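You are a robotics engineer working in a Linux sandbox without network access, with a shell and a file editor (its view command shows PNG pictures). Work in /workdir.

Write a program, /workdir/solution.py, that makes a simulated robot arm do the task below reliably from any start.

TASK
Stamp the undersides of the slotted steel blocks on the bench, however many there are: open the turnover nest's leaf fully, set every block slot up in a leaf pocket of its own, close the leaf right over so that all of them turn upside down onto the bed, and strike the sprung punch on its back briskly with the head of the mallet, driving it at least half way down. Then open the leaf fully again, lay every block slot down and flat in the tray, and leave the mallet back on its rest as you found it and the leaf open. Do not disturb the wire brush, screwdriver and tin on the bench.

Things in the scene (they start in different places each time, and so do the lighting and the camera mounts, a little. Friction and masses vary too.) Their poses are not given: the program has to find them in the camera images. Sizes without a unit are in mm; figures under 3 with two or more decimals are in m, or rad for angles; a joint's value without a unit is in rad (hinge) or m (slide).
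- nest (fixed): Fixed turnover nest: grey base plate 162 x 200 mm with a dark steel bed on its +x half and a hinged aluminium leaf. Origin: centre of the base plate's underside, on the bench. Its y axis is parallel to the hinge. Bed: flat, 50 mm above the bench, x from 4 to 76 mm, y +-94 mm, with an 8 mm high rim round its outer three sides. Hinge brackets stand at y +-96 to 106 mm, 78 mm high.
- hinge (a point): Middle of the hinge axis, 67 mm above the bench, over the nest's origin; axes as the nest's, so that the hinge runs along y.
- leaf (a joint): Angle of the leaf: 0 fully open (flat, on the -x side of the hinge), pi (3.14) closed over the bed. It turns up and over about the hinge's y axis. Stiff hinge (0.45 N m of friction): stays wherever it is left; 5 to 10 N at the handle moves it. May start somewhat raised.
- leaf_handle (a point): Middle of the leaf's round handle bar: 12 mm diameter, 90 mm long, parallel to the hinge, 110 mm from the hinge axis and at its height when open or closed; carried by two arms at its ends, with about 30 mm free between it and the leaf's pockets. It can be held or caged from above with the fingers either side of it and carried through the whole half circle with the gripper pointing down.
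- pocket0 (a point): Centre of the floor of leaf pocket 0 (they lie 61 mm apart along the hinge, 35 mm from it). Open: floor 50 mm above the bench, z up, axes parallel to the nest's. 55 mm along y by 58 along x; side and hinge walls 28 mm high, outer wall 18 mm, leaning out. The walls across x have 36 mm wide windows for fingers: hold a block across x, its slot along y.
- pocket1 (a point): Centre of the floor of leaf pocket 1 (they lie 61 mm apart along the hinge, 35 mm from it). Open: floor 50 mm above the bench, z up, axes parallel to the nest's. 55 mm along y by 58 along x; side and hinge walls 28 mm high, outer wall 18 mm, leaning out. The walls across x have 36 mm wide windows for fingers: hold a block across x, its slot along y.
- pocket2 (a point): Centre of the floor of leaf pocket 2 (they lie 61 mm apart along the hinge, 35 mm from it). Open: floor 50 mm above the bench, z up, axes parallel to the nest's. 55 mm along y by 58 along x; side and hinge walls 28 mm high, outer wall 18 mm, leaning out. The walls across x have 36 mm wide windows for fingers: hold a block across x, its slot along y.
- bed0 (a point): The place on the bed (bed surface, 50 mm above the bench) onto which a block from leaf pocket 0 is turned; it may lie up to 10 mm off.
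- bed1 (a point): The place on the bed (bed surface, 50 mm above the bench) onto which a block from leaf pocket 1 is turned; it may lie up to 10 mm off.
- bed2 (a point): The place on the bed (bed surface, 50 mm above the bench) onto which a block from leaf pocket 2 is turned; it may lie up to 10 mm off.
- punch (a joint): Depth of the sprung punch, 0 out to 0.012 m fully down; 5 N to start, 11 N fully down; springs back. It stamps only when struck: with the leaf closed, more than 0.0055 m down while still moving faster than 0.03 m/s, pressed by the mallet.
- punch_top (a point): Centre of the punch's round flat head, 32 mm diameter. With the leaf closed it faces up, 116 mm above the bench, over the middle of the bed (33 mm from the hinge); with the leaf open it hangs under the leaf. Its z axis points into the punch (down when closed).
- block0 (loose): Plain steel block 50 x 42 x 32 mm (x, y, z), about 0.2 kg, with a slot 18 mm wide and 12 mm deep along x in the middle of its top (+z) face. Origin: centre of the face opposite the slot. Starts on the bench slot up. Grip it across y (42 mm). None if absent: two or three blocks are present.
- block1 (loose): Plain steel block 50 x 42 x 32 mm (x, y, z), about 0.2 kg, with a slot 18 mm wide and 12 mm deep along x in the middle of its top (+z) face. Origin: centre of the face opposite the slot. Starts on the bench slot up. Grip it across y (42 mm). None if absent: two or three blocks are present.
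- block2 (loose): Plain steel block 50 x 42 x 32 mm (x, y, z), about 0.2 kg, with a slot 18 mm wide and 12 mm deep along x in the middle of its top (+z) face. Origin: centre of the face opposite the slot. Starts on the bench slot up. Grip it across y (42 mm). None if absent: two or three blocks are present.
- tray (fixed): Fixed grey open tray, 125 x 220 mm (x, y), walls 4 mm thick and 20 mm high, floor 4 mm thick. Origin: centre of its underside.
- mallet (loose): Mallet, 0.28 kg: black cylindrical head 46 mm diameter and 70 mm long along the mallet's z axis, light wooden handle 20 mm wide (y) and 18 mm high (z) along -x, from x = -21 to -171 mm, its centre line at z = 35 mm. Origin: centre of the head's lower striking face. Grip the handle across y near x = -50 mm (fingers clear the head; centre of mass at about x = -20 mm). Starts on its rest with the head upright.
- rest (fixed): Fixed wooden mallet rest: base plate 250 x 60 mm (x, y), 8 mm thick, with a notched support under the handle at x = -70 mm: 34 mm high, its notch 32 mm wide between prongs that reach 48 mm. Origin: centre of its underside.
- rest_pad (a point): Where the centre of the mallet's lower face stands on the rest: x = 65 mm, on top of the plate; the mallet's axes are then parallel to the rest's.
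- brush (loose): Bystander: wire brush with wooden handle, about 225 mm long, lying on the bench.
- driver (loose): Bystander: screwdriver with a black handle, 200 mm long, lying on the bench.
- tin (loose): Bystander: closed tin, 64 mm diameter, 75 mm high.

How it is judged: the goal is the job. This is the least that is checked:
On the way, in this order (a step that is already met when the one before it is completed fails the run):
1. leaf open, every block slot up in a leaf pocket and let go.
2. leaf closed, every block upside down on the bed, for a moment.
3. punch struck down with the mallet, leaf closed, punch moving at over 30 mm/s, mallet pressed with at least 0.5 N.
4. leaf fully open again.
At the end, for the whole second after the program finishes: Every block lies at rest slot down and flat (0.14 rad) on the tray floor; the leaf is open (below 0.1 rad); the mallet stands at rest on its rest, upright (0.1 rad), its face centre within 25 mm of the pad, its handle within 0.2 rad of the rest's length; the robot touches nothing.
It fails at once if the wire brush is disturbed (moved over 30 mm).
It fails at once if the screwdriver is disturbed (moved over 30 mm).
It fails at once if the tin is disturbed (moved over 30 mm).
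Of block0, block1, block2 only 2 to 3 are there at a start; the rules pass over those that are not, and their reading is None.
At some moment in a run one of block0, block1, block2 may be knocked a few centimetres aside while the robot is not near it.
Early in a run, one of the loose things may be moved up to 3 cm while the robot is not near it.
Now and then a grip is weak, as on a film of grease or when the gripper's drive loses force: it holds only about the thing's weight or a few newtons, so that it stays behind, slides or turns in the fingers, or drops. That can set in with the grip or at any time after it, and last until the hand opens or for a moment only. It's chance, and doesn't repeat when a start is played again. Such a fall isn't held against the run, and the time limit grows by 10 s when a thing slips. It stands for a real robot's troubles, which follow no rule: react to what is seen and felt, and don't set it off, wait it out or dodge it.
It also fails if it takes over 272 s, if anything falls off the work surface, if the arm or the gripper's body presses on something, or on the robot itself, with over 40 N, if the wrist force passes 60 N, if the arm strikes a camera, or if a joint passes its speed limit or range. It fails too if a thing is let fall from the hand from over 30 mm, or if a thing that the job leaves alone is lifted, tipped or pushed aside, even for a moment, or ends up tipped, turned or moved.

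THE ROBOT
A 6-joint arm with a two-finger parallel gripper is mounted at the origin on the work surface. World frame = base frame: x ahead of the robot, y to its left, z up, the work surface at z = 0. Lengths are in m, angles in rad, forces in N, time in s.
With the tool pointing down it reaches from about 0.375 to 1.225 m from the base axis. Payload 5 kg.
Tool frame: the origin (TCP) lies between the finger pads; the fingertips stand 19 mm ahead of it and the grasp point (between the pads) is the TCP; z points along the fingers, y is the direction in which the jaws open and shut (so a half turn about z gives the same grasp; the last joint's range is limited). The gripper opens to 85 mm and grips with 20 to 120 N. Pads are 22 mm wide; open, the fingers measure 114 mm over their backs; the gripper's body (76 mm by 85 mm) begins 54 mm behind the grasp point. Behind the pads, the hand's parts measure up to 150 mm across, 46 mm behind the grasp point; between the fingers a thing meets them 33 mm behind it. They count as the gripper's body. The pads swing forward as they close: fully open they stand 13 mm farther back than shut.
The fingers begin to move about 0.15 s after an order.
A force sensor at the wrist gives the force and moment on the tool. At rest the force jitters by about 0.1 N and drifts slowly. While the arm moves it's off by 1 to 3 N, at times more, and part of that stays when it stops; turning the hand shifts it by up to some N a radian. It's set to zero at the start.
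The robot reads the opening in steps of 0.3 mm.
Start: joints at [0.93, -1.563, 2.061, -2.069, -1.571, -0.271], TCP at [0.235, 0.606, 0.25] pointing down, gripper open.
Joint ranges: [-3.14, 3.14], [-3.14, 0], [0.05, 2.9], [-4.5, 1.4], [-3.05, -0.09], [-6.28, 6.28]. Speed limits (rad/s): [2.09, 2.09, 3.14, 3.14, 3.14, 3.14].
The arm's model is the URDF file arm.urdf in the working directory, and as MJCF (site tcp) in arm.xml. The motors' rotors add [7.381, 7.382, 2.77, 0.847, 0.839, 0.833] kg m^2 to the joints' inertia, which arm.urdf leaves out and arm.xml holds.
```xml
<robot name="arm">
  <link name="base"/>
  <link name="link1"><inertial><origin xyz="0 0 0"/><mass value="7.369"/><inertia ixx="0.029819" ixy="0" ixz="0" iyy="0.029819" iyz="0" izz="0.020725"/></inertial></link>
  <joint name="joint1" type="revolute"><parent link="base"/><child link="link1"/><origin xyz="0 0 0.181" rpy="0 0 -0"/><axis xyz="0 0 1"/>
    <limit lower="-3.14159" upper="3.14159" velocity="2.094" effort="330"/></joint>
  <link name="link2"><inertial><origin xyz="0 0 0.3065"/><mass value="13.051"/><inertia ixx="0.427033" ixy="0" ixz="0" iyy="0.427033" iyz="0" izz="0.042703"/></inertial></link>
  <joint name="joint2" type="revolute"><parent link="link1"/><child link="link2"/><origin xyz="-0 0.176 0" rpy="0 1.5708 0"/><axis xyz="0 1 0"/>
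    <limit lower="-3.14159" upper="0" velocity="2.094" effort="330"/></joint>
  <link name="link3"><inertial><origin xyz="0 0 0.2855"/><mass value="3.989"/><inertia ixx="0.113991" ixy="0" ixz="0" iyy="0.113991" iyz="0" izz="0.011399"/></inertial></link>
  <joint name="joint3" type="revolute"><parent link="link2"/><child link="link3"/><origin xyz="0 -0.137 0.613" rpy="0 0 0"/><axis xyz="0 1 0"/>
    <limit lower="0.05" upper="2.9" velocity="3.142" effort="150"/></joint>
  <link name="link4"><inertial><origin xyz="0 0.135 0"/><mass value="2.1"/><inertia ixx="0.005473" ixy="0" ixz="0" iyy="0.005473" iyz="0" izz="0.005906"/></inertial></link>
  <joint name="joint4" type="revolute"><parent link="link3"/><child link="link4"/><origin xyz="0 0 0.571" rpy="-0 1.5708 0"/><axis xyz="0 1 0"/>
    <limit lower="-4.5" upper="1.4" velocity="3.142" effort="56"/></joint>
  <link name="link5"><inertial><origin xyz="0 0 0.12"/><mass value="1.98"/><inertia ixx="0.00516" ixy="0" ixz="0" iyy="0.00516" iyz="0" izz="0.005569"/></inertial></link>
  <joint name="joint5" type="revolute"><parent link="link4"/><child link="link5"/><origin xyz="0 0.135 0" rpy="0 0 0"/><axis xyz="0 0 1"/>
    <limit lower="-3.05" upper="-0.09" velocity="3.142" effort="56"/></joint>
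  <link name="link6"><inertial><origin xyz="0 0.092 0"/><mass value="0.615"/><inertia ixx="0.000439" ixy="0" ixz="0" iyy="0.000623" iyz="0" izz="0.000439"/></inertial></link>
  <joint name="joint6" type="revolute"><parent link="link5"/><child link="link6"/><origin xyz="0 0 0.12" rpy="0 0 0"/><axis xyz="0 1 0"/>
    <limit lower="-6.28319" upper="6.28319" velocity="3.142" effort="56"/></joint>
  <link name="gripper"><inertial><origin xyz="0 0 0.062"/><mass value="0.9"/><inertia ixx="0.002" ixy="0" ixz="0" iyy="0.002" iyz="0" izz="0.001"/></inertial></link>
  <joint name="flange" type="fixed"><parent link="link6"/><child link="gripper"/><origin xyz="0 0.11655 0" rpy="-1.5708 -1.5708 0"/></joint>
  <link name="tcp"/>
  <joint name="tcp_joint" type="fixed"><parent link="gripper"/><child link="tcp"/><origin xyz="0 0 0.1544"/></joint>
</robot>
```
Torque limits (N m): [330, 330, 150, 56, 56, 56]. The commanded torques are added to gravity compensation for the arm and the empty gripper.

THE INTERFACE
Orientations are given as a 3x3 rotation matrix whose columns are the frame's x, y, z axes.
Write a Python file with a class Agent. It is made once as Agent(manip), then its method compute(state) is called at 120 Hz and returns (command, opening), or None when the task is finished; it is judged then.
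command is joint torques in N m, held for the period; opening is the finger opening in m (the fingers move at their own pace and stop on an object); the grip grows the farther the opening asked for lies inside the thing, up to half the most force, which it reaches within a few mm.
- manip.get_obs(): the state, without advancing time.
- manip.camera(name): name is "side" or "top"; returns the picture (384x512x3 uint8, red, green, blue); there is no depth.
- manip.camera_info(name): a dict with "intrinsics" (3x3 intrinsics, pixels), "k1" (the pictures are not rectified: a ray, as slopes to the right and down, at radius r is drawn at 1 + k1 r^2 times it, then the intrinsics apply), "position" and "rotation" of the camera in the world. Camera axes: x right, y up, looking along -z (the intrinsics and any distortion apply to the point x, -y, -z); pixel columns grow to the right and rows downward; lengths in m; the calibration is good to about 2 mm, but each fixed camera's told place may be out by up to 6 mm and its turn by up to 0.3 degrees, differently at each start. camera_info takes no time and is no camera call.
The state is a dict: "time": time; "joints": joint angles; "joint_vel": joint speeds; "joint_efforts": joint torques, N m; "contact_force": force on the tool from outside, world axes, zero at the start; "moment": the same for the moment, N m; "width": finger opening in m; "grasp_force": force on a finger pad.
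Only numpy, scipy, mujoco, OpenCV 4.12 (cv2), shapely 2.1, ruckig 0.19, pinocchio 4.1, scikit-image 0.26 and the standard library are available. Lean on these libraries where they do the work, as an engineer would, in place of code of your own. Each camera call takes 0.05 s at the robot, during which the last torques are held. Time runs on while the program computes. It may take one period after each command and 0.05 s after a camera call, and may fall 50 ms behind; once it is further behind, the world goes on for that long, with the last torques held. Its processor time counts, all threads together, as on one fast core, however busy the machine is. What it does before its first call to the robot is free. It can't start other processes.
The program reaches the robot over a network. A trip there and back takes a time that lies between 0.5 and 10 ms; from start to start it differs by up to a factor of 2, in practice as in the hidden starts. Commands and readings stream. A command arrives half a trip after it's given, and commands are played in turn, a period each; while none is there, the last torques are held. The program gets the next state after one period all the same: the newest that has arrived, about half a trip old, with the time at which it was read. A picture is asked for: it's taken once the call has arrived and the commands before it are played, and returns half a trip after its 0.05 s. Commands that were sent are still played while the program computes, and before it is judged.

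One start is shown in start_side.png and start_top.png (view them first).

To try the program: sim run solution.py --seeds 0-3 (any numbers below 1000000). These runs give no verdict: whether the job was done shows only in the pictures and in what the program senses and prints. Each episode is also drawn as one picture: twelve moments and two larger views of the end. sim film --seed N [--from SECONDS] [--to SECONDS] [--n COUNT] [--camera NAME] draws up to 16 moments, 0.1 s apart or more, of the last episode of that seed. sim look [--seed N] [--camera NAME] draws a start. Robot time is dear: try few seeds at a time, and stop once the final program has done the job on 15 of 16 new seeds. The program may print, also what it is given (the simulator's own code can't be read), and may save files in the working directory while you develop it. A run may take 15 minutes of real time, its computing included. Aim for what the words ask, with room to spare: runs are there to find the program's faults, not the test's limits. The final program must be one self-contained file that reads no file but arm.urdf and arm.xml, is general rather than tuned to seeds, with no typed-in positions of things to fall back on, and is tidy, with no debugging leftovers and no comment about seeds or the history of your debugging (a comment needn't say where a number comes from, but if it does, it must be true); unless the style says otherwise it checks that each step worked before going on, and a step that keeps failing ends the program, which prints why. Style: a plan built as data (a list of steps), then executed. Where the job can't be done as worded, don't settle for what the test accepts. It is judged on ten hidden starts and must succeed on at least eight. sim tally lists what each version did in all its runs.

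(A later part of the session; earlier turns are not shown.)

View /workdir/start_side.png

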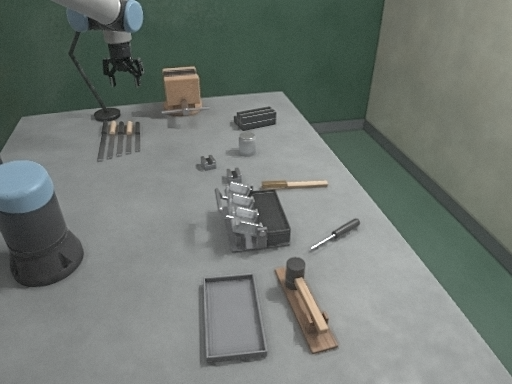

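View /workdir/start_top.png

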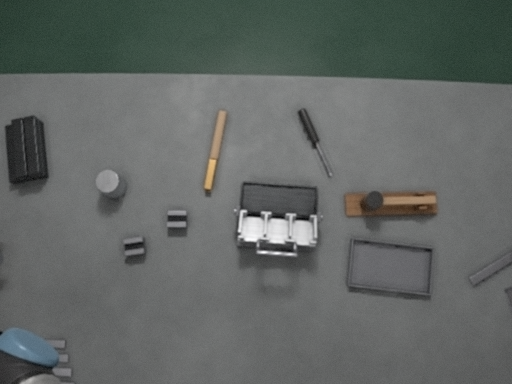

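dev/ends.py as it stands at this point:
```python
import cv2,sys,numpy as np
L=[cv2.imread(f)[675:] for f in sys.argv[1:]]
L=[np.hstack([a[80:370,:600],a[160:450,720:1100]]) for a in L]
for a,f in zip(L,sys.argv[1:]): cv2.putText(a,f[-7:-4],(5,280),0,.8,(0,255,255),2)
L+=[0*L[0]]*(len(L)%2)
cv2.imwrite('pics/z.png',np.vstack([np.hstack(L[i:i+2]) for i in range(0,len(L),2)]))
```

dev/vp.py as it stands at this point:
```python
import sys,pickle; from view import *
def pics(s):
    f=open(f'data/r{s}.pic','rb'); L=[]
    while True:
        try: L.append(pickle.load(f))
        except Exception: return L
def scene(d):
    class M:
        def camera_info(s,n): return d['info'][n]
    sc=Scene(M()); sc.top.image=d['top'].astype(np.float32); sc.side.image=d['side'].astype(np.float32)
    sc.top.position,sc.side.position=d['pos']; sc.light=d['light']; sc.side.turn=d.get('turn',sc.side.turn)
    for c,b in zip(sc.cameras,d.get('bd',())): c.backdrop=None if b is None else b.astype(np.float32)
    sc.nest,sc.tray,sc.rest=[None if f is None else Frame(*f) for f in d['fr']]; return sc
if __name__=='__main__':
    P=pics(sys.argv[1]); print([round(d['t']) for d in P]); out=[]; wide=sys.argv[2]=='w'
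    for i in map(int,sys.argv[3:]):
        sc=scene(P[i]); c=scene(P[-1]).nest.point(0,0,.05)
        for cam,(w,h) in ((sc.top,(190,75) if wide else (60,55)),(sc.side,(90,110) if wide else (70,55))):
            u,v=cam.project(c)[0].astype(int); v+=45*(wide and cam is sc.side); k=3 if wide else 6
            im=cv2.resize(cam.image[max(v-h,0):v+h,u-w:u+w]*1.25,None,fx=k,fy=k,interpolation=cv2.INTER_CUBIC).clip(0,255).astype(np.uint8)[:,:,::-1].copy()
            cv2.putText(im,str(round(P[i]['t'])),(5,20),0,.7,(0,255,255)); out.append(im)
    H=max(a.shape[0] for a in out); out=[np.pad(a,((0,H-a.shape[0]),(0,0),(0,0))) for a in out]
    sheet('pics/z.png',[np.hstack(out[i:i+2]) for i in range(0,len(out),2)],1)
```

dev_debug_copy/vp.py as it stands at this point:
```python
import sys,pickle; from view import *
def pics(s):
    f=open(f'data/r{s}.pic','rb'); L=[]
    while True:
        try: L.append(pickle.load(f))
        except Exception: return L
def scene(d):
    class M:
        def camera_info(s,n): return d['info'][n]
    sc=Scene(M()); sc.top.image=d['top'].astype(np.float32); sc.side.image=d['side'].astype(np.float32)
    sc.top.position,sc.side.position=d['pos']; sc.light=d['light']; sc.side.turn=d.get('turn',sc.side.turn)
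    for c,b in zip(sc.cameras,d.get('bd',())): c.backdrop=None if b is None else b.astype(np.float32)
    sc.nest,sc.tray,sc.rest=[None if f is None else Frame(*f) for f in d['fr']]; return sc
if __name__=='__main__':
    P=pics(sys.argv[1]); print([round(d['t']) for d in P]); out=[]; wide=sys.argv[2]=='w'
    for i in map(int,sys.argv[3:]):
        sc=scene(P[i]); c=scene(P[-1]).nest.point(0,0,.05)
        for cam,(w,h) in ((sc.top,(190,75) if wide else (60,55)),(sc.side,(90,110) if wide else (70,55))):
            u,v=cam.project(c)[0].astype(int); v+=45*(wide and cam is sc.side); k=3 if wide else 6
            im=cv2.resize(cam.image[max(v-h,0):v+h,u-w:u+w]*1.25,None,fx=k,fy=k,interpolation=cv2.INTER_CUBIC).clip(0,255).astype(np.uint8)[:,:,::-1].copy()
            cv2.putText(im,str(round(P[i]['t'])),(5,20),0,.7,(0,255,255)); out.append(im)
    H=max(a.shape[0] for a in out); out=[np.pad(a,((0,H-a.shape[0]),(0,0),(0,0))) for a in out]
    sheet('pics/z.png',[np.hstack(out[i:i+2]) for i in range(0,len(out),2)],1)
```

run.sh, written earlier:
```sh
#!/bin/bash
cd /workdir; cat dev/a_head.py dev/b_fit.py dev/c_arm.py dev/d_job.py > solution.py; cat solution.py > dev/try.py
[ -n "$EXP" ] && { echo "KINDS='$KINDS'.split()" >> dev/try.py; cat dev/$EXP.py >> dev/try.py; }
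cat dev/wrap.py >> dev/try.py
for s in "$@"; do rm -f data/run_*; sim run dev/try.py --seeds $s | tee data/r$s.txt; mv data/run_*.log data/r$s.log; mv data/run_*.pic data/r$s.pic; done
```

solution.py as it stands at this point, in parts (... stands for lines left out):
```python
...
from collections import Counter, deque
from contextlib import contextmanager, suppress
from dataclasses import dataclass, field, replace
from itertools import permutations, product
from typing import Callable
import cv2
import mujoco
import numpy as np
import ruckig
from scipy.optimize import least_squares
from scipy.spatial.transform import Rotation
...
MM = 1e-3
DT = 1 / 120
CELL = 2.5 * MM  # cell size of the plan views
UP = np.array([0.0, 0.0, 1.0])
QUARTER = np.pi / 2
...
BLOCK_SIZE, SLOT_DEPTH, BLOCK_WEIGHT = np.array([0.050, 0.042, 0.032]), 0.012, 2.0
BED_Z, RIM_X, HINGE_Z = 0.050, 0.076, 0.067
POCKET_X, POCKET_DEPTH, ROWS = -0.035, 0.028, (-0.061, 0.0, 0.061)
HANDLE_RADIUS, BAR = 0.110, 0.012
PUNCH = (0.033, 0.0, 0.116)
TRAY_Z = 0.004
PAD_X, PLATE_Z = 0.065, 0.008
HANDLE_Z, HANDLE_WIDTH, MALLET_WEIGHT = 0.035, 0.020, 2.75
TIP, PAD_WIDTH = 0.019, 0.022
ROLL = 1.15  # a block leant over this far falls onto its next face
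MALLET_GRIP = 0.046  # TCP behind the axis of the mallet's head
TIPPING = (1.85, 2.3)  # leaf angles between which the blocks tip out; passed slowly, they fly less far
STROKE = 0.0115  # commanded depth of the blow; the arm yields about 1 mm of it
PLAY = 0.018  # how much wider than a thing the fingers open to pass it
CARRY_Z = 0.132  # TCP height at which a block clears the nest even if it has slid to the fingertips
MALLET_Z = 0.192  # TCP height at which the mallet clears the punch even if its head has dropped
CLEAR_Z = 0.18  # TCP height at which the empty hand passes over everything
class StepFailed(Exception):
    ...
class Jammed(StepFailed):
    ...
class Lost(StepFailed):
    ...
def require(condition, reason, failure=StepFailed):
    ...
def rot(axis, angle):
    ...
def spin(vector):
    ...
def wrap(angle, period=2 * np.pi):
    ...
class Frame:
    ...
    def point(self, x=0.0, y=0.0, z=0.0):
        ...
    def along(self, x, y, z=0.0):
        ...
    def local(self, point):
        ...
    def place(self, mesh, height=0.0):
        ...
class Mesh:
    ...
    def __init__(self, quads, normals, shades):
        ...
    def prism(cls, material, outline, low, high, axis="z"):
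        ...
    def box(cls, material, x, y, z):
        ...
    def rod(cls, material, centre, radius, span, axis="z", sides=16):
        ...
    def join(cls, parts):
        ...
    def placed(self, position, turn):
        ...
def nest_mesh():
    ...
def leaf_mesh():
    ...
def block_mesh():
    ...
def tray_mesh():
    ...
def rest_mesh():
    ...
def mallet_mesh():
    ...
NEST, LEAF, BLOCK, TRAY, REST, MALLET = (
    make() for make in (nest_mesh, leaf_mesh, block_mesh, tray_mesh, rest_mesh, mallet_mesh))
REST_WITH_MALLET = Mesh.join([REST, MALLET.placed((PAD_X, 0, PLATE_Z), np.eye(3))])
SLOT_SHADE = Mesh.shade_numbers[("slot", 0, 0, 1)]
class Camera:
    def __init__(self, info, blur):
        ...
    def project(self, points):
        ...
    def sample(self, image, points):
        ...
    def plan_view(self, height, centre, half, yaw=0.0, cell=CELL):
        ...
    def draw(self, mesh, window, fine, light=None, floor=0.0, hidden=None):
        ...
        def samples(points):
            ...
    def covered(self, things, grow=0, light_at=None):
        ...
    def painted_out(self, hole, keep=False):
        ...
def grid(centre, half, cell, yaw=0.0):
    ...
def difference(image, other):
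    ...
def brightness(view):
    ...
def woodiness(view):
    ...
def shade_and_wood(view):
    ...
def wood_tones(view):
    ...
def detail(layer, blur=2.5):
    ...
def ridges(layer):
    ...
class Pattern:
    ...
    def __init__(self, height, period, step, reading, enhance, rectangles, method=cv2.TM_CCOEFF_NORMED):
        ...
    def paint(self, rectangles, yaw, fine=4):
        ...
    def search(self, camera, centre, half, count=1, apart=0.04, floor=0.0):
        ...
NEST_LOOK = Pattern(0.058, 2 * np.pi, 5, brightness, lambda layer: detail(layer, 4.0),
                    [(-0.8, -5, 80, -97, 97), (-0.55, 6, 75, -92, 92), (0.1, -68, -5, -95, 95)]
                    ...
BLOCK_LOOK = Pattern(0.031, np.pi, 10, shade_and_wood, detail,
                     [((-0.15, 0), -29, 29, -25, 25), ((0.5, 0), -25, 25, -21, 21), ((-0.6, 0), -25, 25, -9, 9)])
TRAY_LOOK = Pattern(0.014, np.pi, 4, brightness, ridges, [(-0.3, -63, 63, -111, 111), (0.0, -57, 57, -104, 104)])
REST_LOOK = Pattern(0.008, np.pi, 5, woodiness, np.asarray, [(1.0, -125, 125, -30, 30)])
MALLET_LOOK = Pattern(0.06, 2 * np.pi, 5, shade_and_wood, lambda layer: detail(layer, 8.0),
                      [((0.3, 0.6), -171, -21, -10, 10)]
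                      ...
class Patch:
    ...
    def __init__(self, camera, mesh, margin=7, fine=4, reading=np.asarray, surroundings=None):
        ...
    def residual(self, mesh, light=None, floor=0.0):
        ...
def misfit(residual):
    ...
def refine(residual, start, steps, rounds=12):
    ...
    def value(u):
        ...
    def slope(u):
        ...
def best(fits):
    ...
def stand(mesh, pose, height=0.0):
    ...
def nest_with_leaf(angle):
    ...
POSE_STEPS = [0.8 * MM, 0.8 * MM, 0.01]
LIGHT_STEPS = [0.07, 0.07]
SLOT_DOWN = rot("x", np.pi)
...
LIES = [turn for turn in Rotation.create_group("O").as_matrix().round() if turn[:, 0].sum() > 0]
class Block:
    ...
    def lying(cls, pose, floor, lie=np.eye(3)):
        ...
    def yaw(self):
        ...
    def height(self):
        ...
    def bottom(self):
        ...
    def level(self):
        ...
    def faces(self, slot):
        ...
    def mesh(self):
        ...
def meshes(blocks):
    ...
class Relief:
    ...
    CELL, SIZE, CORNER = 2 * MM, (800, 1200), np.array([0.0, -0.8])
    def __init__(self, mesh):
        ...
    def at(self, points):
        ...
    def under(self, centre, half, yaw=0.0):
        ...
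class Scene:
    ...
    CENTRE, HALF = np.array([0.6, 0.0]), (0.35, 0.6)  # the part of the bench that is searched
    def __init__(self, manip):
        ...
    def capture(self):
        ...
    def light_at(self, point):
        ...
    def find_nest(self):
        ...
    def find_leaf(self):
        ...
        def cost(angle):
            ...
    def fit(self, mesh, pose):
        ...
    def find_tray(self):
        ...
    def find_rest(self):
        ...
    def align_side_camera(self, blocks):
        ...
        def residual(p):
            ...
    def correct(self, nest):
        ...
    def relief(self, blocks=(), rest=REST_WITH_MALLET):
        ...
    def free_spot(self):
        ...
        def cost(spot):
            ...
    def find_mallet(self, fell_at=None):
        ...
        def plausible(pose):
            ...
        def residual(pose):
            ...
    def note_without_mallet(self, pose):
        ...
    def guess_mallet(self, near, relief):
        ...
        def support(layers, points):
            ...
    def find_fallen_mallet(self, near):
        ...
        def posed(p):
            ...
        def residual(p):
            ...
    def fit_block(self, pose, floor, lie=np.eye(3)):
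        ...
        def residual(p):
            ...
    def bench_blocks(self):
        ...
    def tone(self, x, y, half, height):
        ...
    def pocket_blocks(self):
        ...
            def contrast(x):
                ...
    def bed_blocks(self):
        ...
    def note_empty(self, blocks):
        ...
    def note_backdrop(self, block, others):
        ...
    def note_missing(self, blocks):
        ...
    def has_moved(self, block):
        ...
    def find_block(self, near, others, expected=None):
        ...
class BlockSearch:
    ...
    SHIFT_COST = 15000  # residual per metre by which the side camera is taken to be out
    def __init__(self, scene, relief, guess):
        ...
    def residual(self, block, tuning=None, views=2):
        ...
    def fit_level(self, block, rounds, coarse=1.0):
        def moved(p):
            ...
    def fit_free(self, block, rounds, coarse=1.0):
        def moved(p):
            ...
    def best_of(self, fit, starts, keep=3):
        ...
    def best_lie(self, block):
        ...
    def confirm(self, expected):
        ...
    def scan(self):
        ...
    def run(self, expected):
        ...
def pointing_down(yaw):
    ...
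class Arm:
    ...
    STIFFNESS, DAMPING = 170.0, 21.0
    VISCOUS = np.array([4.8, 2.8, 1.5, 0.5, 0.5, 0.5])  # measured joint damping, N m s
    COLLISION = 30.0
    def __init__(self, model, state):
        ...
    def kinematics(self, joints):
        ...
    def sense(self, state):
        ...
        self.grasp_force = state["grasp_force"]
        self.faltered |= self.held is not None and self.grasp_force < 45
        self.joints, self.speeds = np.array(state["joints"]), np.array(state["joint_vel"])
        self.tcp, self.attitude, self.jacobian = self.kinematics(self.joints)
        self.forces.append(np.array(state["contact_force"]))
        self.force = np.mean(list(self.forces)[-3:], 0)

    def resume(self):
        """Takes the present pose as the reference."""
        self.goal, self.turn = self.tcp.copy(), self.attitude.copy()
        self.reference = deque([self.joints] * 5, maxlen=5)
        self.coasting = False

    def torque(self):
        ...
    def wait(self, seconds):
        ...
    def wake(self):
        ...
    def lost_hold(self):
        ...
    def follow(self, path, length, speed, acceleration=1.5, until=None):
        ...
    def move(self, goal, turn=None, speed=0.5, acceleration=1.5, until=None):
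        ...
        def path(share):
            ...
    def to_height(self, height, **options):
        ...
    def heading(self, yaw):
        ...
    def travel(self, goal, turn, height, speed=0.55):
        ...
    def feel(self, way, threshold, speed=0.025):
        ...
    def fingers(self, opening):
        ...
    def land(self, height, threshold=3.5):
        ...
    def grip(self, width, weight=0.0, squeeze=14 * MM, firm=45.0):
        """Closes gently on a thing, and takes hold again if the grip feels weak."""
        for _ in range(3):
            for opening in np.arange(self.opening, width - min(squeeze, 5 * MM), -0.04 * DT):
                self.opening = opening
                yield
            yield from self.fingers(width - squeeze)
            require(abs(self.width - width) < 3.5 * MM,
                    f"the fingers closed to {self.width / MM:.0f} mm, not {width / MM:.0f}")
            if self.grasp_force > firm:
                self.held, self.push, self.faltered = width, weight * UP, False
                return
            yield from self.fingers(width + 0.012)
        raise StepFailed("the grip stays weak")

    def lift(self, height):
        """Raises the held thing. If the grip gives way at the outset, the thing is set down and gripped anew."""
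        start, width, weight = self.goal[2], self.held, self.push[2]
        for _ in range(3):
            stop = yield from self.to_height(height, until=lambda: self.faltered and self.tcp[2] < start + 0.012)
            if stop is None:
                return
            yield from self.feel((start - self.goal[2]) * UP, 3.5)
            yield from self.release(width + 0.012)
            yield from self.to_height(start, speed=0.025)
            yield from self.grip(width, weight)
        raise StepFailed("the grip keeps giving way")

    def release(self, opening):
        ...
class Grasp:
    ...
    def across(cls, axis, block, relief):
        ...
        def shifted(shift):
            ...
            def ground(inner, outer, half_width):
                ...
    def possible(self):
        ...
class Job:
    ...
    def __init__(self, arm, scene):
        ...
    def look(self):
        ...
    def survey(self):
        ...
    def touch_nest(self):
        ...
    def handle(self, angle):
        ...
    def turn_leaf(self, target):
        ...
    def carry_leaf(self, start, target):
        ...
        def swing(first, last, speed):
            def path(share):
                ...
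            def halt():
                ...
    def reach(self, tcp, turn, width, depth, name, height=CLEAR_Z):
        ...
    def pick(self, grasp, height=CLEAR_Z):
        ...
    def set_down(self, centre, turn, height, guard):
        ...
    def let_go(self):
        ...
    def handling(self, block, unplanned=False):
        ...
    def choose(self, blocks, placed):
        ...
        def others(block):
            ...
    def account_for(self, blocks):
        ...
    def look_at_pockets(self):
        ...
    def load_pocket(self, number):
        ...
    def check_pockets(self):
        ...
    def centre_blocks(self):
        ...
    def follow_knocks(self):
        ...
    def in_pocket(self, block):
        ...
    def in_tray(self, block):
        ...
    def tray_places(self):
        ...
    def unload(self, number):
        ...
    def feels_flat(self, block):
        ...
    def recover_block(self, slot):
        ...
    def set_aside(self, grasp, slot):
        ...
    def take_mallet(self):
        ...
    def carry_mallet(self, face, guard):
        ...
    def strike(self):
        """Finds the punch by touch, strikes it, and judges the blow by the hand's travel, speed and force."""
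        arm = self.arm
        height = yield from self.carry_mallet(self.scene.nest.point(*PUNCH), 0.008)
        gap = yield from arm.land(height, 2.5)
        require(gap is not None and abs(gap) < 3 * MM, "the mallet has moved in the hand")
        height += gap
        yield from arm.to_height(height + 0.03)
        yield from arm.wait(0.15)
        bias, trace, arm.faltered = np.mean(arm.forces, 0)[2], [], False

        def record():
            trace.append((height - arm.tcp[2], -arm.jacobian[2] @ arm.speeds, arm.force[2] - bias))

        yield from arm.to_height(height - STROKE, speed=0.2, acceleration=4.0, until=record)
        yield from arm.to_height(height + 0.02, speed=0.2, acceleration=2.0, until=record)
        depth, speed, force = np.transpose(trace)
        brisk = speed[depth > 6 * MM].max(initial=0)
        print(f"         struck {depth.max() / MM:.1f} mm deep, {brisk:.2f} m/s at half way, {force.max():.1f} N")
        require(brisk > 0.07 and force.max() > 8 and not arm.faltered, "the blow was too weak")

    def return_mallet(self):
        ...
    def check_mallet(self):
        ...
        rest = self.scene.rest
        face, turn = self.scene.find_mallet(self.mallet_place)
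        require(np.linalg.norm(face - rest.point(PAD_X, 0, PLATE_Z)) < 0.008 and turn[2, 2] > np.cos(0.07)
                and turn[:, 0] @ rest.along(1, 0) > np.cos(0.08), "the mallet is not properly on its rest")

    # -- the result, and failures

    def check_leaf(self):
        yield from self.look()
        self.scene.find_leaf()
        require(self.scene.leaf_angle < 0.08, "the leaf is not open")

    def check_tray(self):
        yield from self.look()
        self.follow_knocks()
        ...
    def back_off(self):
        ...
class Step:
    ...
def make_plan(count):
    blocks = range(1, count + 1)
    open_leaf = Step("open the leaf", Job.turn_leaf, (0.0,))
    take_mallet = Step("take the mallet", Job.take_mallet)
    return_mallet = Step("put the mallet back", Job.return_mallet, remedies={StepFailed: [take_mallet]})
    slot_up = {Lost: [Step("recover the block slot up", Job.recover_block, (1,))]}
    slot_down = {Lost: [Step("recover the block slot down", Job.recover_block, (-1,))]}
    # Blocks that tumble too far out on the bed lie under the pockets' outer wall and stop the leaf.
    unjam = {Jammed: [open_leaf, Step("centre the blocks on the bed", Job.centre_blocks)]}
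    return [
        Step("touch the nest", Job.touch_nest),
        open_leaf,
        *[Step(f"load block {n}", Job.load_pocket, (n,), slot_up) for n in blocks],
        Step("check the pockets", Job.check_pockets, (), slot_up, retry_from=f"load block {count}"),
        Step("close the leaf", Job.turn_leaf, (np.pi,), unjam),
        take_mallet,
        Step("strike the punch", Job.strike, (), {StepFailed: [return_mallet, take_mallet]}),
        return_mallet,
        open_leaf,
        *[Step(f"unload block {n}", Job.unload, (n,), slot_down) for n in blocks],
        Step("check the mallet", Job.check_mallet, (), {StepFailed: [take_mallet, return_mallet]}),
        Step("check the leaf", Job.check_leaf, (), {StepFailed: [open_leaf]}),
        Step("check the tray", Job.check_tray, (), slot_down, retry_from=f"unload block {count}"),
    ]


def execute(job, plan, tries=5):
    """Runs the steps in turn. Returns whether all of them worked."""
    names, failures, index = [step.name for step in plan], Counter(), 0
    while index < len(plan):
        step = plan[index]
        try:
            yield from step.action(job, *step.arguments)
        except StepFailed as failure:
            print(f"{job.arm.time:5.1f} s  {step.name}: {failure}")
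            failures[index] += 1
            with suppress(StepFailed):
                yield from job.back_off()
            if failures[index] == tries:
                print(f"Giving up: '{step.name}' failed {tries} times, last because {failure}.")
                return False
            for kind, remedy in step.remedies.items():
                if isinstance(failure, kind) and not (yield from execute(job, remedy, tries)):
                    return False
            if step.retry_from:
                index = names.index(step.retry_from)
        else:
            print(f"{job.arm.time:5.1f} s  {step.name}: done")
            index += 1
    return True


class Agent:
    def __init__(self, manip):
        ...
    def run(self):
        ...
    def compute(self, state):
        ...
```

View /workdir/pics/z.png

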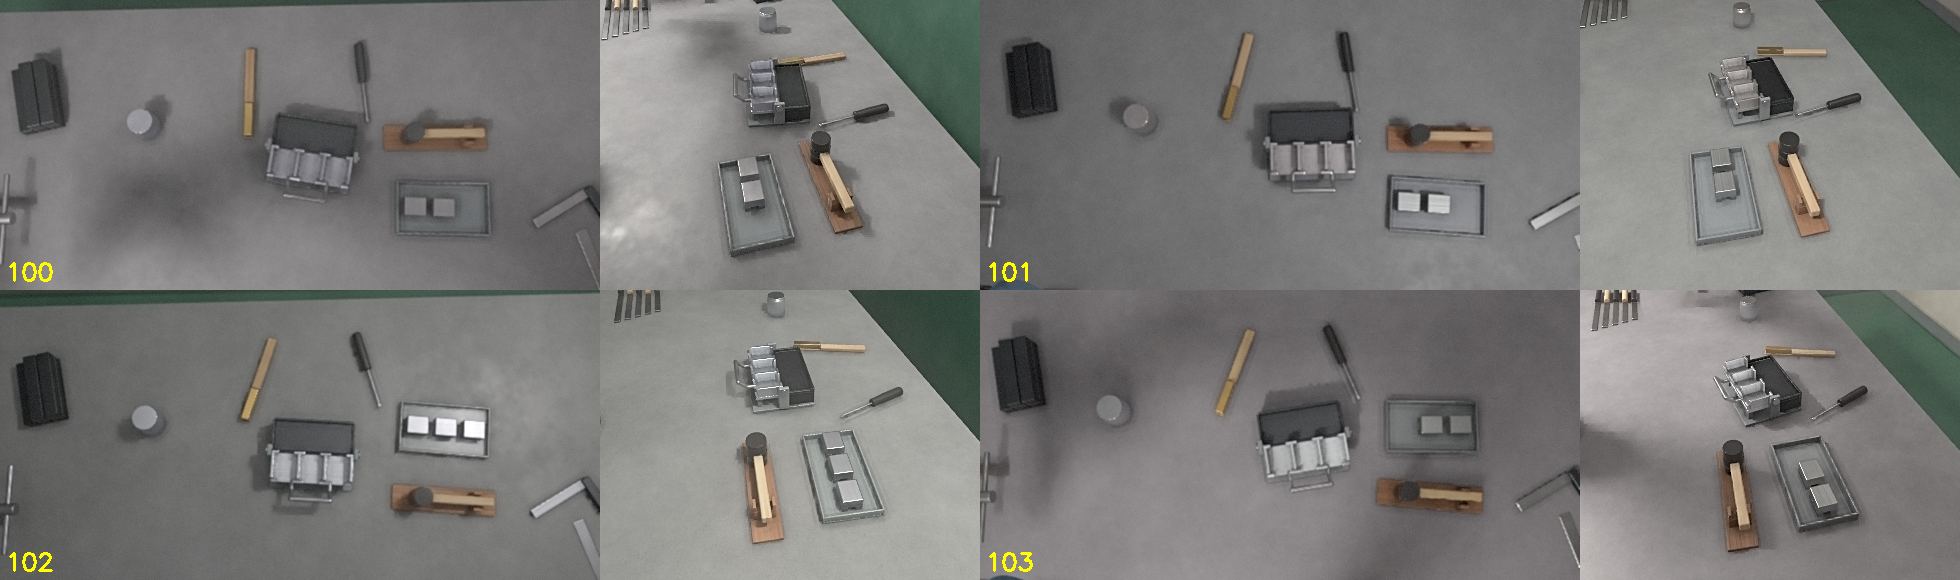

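```bash
cd /workdir && sim run solution.py --seeds 104-107 > data/f104.txt; grep -v ': done$' data/f104.txt; python dev/ends.py pics/film_*_10[4-7].png
```

View /workdir/pics/z.png

```text
seed 104: ran (195.05 s, 9.18 s of it while the program computed)
  peaks (forces smoothed over 0.04 s; joint_speed as a share of its limit): {'wrist_N': 21.98, 'joint_speed': 0.66}
  printed:
     77.2 s  close the leaf: the leaf's handle stops 25 mm short
             struck 10.0 mm deep, 0.11 m/s at half way, 9.2 N
    Finished: 3 blocks stamped and laid in the tray.
seed 105: ran (194.9 s, 10.13 s of it while the program computed)
  peaks (forces smoothed over 0.04 s; joint_speed as a share of its limit): {'wrist_N': 21.82, 'joint_speed': 0.68}
  printed:
     73.6 s  close the leaf: the leaf's handle stops 25 mm short
             struck 8.8 mm deep, 0.11 m/s at half way, 12.8 N
    Finished: 3 blocks stamped and laid in the tray.
seed 106: ran (197.27 s, 9.28 s of it while the program computed)
  peaks (forces smoothed over 0.04 s; joint_speed as a share of its limit): {'wrist_N': 21.12, 'joint_speed': 0.66}
  printed:
     77.6 s  close the leaf: the leaf's handle stops 24 mm short
             struck 10.0 mm deep, 0.11 m/s at half way, 9.0 N
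    Finished: 3 blocks stamped and laid in the tray.
seed 107: ran (223.37 s, 17.86 s of it while the program computed)
  peaks (forces smoothed over 0.04 s; joint_speed as a share of its limit): {'wrist_N': 20.1, 'joint_speed': 0.67}
  printed:
     31.8 s  load block 1: the thing slipped out of the hand
     45.4 s  load block 1: the thing slipped out of the hand
     90.9 s  close the leaf: the leaf's handle stops 25 mm short
             struck 10.1 mm deep, 0.12 m/s at half way, 9.0 N
    187.5 s  check the leaf: the leaf is not open
    195.8 s  check the leaf: the leaf is not open
    204.0 s  check the leaf: the leaf is not open
    212.2 s  check the leaf: the leaf is not open
    220.5 s  check the leaf: the leaf is not open
    Giving up: 'check the leaf' failed 5 times, last because the leaf is not open.
seed 104 drawn, picture: /workdir/pics/film_55_104.png
seed 105 drawn, picture: /workdir/pics/film_55_105.png
seed 106 drawn, picture: /workdir/pics/film_55_106.png
seed 107 drawn, picture: /workdir/pics/film_55_107.png
4 run
```

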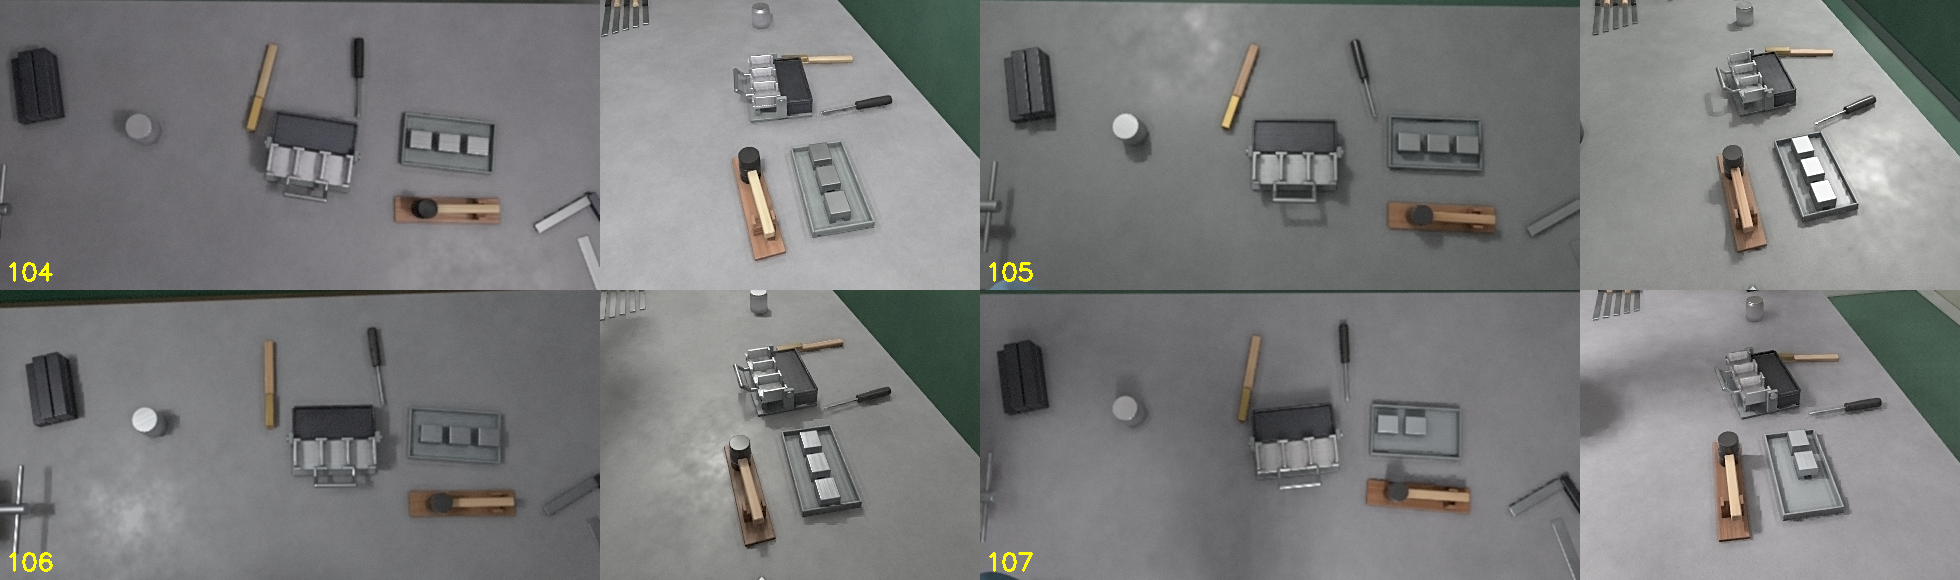

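```bash
cd /workdir && sed -n '/seed 107: ran/,/Giving/p' data/f104.txt | head -16; cat > dev/exp4.py <<'E'

def show(job):
    print('   start angle',job.scene.leaf_angle)
    yield
def show2(job):
    yield from job.look(); job.scene.find_leaf(); print('   open angle',job.scene.leaf_angle)
_l=Arm.land
def land(s,h,t=3.5):
    g=yield from _l(s,h,t); print('   land',g); return g
Arm.land=land
_mp=make_plan
def make_plan(c):
    P=_mp(c); return [Step('show',show),P[0],P[1],Step('show',show2)]
E
EXP=exp4 dev/run.sh 107
cat > dev/t11.py <<'E'
from vp import *
for s,idx in ((107,(0,1)),(5,(1,-1)),(6,(1,-1)),(7,(1,-1)),(8,(1,)),(12,(1,10))):
    P=pics(s)
    for i in idx:
        sc=scene(P[i]); 
        if sc.nest is None: continue
        sweep=sc.nest.place(Mesh.join([nest_with_leaf(a) for a in np.linspace(0,np.pi,7)]))
        for c in sc.cameras:
            p=Patch(c,sweep,4,3); print(s,i,np.round([100*np.log(misfit(p.residual(sc.nest.place(nest_with_leaf(a)),sc.light))) for a in np.arange(-.1,.31,.04)]).astype(int))
        sc.find_leaf(); print('   ',sc.leaf_angle)
sc=scene(pics(107)[1]); sheet('pics/z.png',[overlay(c,[sc.nest.place(nest_with_leaf(a))],6,10) for a in (0,.12) for c in sc.cameras],2)
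E
python dev/t11.py
```

View /workdir/pics/z.png

```text
seed 107: ran (223.37 s, 17.86 s of it while the program computed)
  peaks (forces smoothed over 0.04 s; joint_speed as a share of its limit): {'wrist_N': 20.1, 'joint_speed': 0.67}
  printed:
      0.0 s  survey the bench: done
     14.9 s  touch the nest: done
     23.8 s  open the leaf: done
     31.8 s  load block 1: the thing slipped out of the hand
     34.3 s  recover the block slot up: done
     45.4 s  load block 1: the thing slipped out of the hand
     48.0 s  recover the block slot up: done
     62.5 s  load block 1: done
     74.8 s  load block 2: done
     77.2 s  check the pockets: done
     90.9 s  close the leaf: the leaf's handle stops 25 mm short
    101.9 s  open the leaf: done
    114.6 s  centre the blocks on the bed: done
seed 107: ran (28.47 s, 3.37 s of it while the program computed)
  peaks (forces smoothed over 0.04 s; joint_speed as a share of its limit): {'wrist_N': 15.96, 'joint_speed': 0.67}
  printed:
      0.0 s  survey the bench: done
       start angle 0.30721463113741465
      3.0 s  show: done
       [computed 3.0 s]
       land 1.656469396468796e-05
     15.1 s  touch the nest: done
       land -0.0003076171838581193
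     24.0 s  open the leaf: done
       open angle 0.08055365778435367
     26.4 s  show: done
    Finished: 2 blocks stamped and laid in the tray.
seed 107 drawn, picture: /workdir/pics/film_56_107.png
1 run
107 1 [ 2 -4 -4 -4 -5 -4 -2  1  1 -1  1]
107 1 [46 46 46 45 45 44 45 46 47 48 49]
    0.08055365778435367
5 1 [-4 -7 -6 -4 -1  1  3  5  6  7  9]
5 1 [76 71 65 67 75 81 83 82 82 83 84]
    0.0
5 -1 [-5 -7 -7 -5 -2  0  2  4  5  6  8]
5 -1 [63 57 50 52 61 68 71 72 71 73 75]
    0.0
6 1 [-53 -57 -67 -71 -70 -66 -63 -60 -62 -63 -54]
6 1 [-10 -11 -13 -14 -13 -12 -10  -9  -8  -6  -5]
    0.03
6 -1 [-55 -59 -69 -73 -72 -69 -65 -62 -64 -65 -56]
6 -1 [-28 -30 -32 -34 -32 -30 -27 -24 -22 -20 -18]
    0.03
7 1 [ -1 -11 -12 -12  -9  -7  -4   1   4   6  11]
7 1 [48 46 43 41 45 47 51 53 55 56 56]
    0.015
7 -1 [ -1 -11 -12 -12 -10  -7  -4   0   4   6  11]
7 -1 [22 19 15 13 17 21 27 32 35 37 38]
    0.015
8 1 [ 3  2 -5 -7 -7 -4 -1  1  2  4 10]
8 1 [19 18 17 17 17 20 24 28 30 31 33]
    0.045
12 1 [ 1 -6 -9 -9 -8 -5 -2  2  6  9 11]
12 1 [42 39 37 44 45 47 49 51 53 54 55]
    0.0
12 10 [76 73 72 73 73 74 76 77 79 80 81]
12 10 [65 62 61 66 67 69 71 72 73 74 75]
    0.0
```

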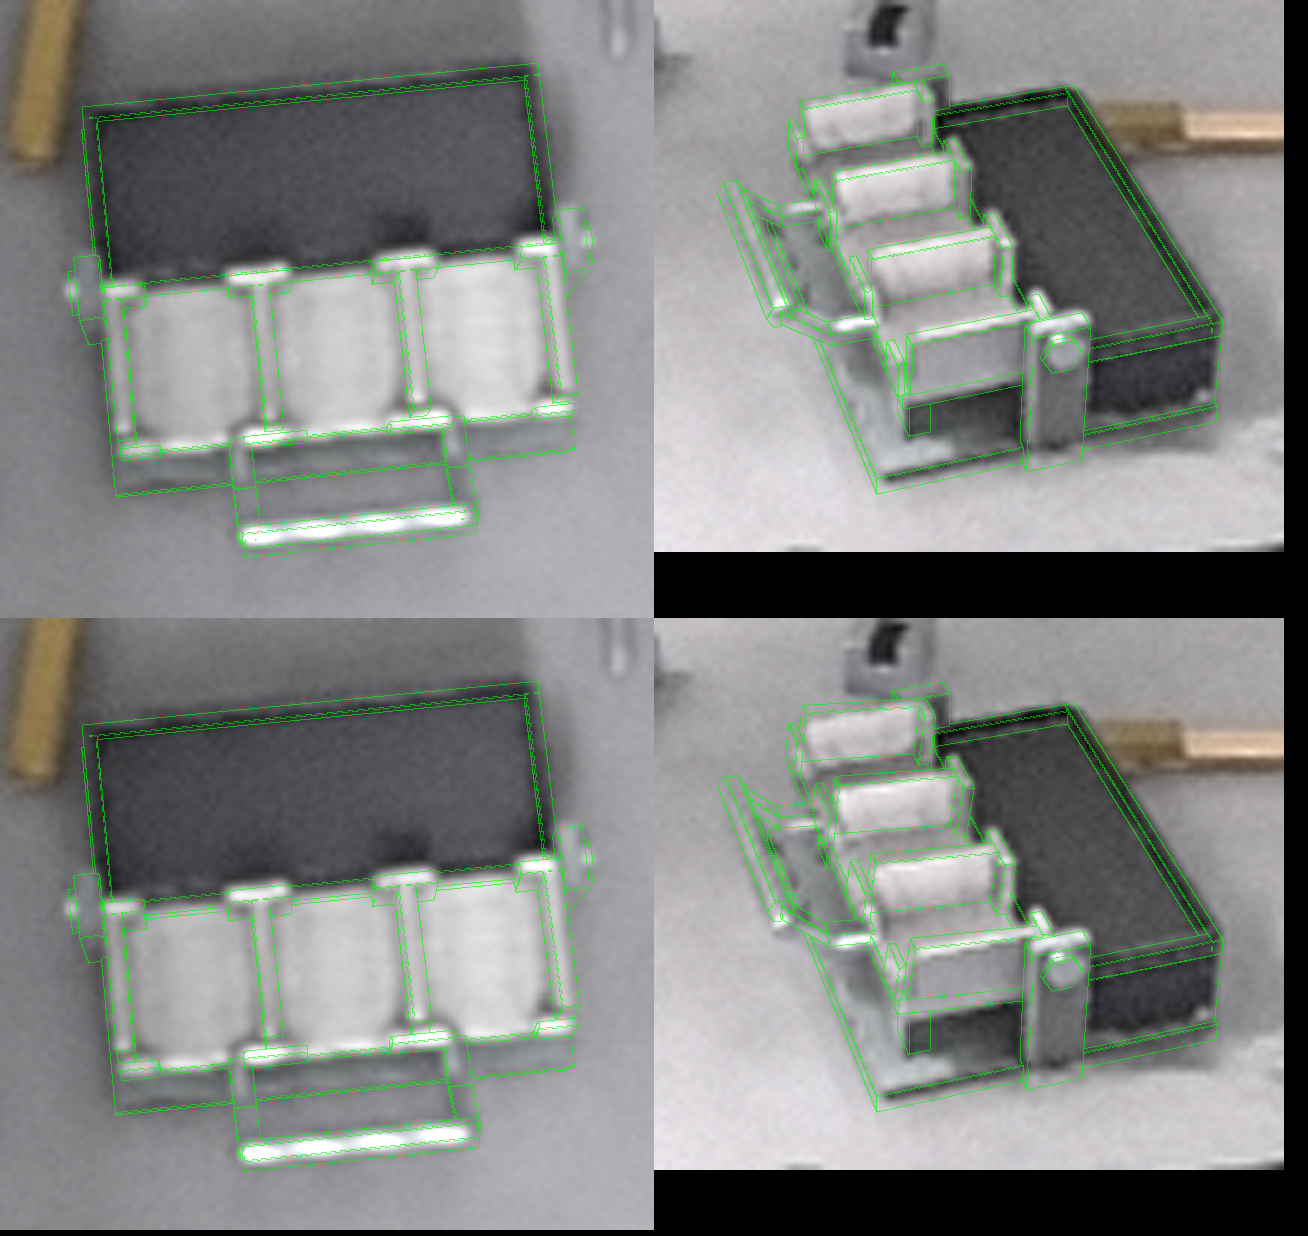

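```bash
cd /workdir && cat > dev/t11.py <<'E'
from vp import *
for s,idx in ((107,(1,)),(5,(1,-1)),(6,(1,-1)),(7,(1,-1)),(8,(1,)),(12,(1,10)),(1,(1,)),(2,(1,)),(4,(1,))):
    P=pics(s)
    for i in idx:
        sc=scene(P[i]); o=[]
        A=np.arange(-.1,.25,.01)
        for m in (2,4):
          sweep=sc.nest.place(Mesh.join([LEAF.placed(HINGE_Z*UP,rot('y',a)) for a in (-.1,.2)]))
          for L in (sc.light,None):
            C=np.array([[np.log(misfit(p.residual(sc.nest.place(nest_with_leaf(a)),L))) for a in A] for p in [Patch(c,sweep,m,3) for c in sc.cameras]])
            o.append(np.round([A[C[1].argmin()],A[C.sum(0).argmin()]],2))
        print(s,i,*o)
E
python dev/t11.py
```

```text
107 1 [0.09 0.08] [0.09 0.08] [0.09 0.08] [0.09 0.08]
5 1 [-0.01 -0.01] [-0.01 -0.01] [-0.01 -0.01] [-0.01 -0.01]
5 -1 [-0.01 -0.01] [-0.01 -0.01] [-0.01 -0.01] [-0.01 -0.01]
6 1 [0.02 0.02] [0.02 0.02] [0.02 0.02] [0.02 0.02]
6 -1 [0.02 0.02] [0.02 0.02] [0.02 0.02] [0.02 0.02]
7 1 [0.01 0.01] [0.02 0.02] [0.01 0.01] [0.02 0.02]
7 -1 [0.01 0.01] [0.02 0.02] [0.01 0.01] [0.02 0.02]
8 1 [0.05 0.05] [0.05 0.05] [0.05 0.03] [0.05 0.05]
12 1 [-0.02 -0.02] [-0.03 -0.02] [-0.03 -0.02] [-0.03 -0.02]
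12 10 [-0.02 -0.02] [-0.02 -0.02] [-0.02 -0.02] [-0.03 -0.02]
1 1 [0.01 0.01] [0.01 0.01] [0.01 0.01] [0.01 0.01]
2 1 [-0. -0.] [-0. -0.] [-0. -0.] [-0. -0.]
4 1 [0.08 0.12] [0.08 0.12] [0.1  0.12] [0.1  0.12]
```

```bash
cd /workdir && python - <<'E'
def edit(p,pairs):
    s=open(p).read()
    for a,b in pairs:
        assert s.count(a)==1,(p,a)
        s=s.replace(a,b)
    open(p,'w').write(s)
edit('dev/d_job.py',[
('''    def check_leaf(self):
''','''    def check_leaf(self):
        """The cameras tell the leaf's angle only roughly, so if they leave a doubt it is settled by touch."""
'''),
('''        require(self.scene.leaf_angle < 0.08, "the leaf is not open")
''','''        if self.scene.leaf_angle > 0.06:
            yield from self.turn_leaf(0.0)
'''),
('Step("check the leaf", Job.check_leaf, (), {StepFailed: [open_leaf]})','Step("check the leaf", Job.check_leaf)'),
("force.max() > 8 and","force.max() > 7 and"),
('''print(f"         struck {depth.max() / MM:.1f} mm deep, {brisk:.2f} m/s at half way, {force.max():.1f} N")''',
 '''arm.report(f"struck {depth.max() / MM:.1f} mm deep, {brisk:.2f} m/s at half way, {force.max():.1f} N")'''),
('''print(f"{job.arm.time:5.1f} s  {step.name}: {failure}")''','''job.arm.report(f"{step.name}: {failure}")'''),
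('''print(f"{job.arm.time:5.1f} s  {step.name}: done")''','''job.arm.report(f"{step.name}: done")'''),
])
edit('dev/c_arm.py',[
('''    def resume(self):''','''    def report(self, news):
        print(f"{self.time:5.1f} s  {news}")

    def resume(self):'''),
('''            yield from self.fingers(width + 0.012)
''','''            self.report("the grip is weak; gripping anew")
            yield from self.fingers(width + 0.012)
'''),
('''            yield from self.feel((start - self.goal[2]) * UP, 3.5)
''','''            self.report("the grip gave way; gripping anew")
            yield from self.feel((start - self.goal[2]) * UP, 3.5)
'''),
])
E
cat dev/a_head.py dev/b_fit.py dev/c_arm.py dev/d_job.py > solution.py; grep -n '#' solution.py | grep -v -- '# --' | cut -c1-170; sim run solution.py --seeds 200-203 > data/f200.txt; grep -v ': done$' data/f200.txt; python dev/ends.py pics/film_*_20[0-3].png
```

View /workdir/pics/z.png

```text
24:CELL = 2.5 * MM  # cell size of the plan views
28:# Sizes of the things, in their own frames.
39:ROLL = 1.15  # a block leant over this far falls onto its next face
40:MALLET_GRIP = 0.046  # TCP behind the axis of the mallet's head
41:TIPPING = (1.85, 2.3)  # leaf angles between which the blocks tip out; passed slowly, they fly less far
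42:STROKE = 0.0115  # commanded depth of the blow; the arm yields about 1 mm of it
43:PLAY = 0.018  # how much wider than a thing the fingers open to pass it
44:CARRY_Z = 0.132  # TCP height at which a block clears the nest even if it has slid to the fingertips
45:MALLET_Z = 0.192  # TCP height at which the mallet clears the punch even if its head has dropped
46:CLEAR_Z = 0.18  # TCP height at which the empty hand passes over everything
206:        self.empty = None  # the scene with the leaf open and no blocks
207:        self.without_mallet = None  # the scene with the mallet painted out
208:        self.backdrop = None  # the scene without the thing that is sought
385:            self.dark = SLOT_SHADE if camera.turn[2, 2] > 0.9 else -1  # seen from the side, a slot may gleam
398:        else:  # the floor of a slot has to be dark, or a plain face could pass for it
448:# The ways a block can fill the same box, less the half turn that leaves it unchanged.
456:    seen_in: np.ndarray = None  # the top picture in which it was found
511:    CENTRE, HALF = np.array([0.6, 0.0]), (0.35, 0.6)  # the part of the bench that is searched
791:    SHIFT_COST = 15000  # residual per metre by which the side camera is taken to be out
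856:        if np.ptp(self.relief.under(block.centre, (0.034, 0.034))) > 6 * MM:  # it may lean on something
875:    VISCOUS = np.array([4.8, 2.8, 1.5, 0.5, 0.5, 0.5])  # measured joint damping, N m s
881:        self.push = np.zeros(3)  # force added at the TCP
882:        self.held = None  # width of the thing in the hand
883:        self.faltered = False  # whether the grip on it has been weak at any time
924:        # The feedback follows the feed-forward by two periods, which is about the loop's delay.
955:        now.max_jerk = [np.pi ** 2 * acceleration]  # round figures can trip Ruckig's solver
983:            twist *= 1 - 2 * np.pi / np.linalg.norm(twist)  # the long way round keeps the last joint in range
1085:    overlap: float  # height over which the pads meet the block
1101:                         ground(half - 0.006, half + 0.013, 0.013) + TIP,  # fingertips
1102:                         ground(half, half + 0.028, 0.016) - 0.012,  # links
1103:                         ground(half, 0.075, 0.02) - 0.04,  # knuckles
1104:                         ground(0.0, 0.044, 0.04) - 0.05)  # body
1106:            overlap -= 0.05 * max(abs(jaws[2]) - 0.2, 0)  # slanting faces are a poorer hold
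1124:        self.lookout = arm.tcp.copy(), arm.attitude.copy()  # the start pose is clear of both cameras' views
1126:        self.turned_over = False  # whether the blocks have been tipped onto the bed
1127:        self.blocks = []  # all blocks, as last seen
1128:        self.others = []  # the blocks other than the one being handled
1129:        self.last_place = None  # where that one was last known to be
1130:        self.stray = None  # a fallen block that is ready to go into the tray
1131:        self.laid = []  # the blocks in the tray
1132:        self.in_hand = None  # the held block's centre or the mallet's face, in the tool frame
1133:        self.mallet_place = None  # where the mallet last left the hand
1221:                # The bar rolls on the pads as it turns, so the hand gives way up and down to the radial force.
1222:                # It is held lightly near the stops and only caged in between.
1514:        yield from arm.to_height(seat[2] + (0.045 if arm.faltered else guard))  # a mallet that slipped hangs lower
1598:    remedies: dict = field(default_factory=dict)  # kind of failure -> steps to run before the next try
1599:    retry_from: str = ""  # the step to go back to after a failure, if not this one
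1609:    # Blocks that tumble too far out on the bed lie under the pockets' outer wall and stop the leaf.
1657:        self.model.opt.gravity[:] = 0  # the robot compensates gravity itself
seed 200: ran (197.77 s, 10.19 s of it while the program computed)
  peaks (forces smoothed over 0.04 s; joint_speed as a share of its limit): {'wrist_N': 22.1, 'joint_speed': 0.66}
  printed:
     56.5 s  the grip is weak; gripping anew
     78.8 s  close the leaf: the leaf's handle stops 25 mm short
    133.3 s  struck 10.1 mm deep, 0.12 m/s at half way, 9.2 N
    Finished: 3 blocks stamped and laid in the tray.
seed 201: ran (165.01 s, 7.79 s of it while the program computed)
  peaks (forces smoothed over 0.04 s; joint_speed as a share of its limit): {'wrist_N': 20.14, 'joint_speed': 0.67}
  printed:
     65.5 s  close the leaf: the leaf's handle stops 25 mm short
    115.2 s  struck 10.1 mm deep, 0.12 m/s at half way, 8.9 N
    Finished: 2 blocks stamped and laid in the tray.
seed 202: ran (192.17 s, 9.06 s of it while the program computed)
  peaks (forces smoothed over 0.04 s; joint_speed as a share of its limit): {'wrist_N': 29.5, 'joint_speed': 0.68}
  printed:
     39.7 s  the grip gave way; gripping anew
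     74.7 s  close the leaf: the leaf's handle stops 24 mm short
    128.1 s  struck 10.1 mm deep, 0.12 m/s at half way, 9.0 N
    Finished: 3 blocks stamped and laid in the tray.
seed 203: ran (191.52 s, 9.47 s of it while the program computed)
  peaks (forces smoothed over 0.04 s; joint_speed as a share of its limit): {'wrist_N': 22.45, 'joint_speed': 0.67}
  printed:
     73.8 s  close the leaf: the leaf's handle stops 24 mm short
    127.5 s  struck 10.1 mm deep, 0.11 m/s at half way, 9.3 N
    Finished: 3 blocks stamped and laid in the tray.
seed 200 drawn, picture: /workdir/pics/film_60_200.png
seed 201 drawn, picture: /workdir/pics/film_60_201.png
seed 202 drawn, picture: /workdir/pics/film_60_202.png
seed 203 drawn, picture: /workdir/pics/film_60_203.png
4 run
```

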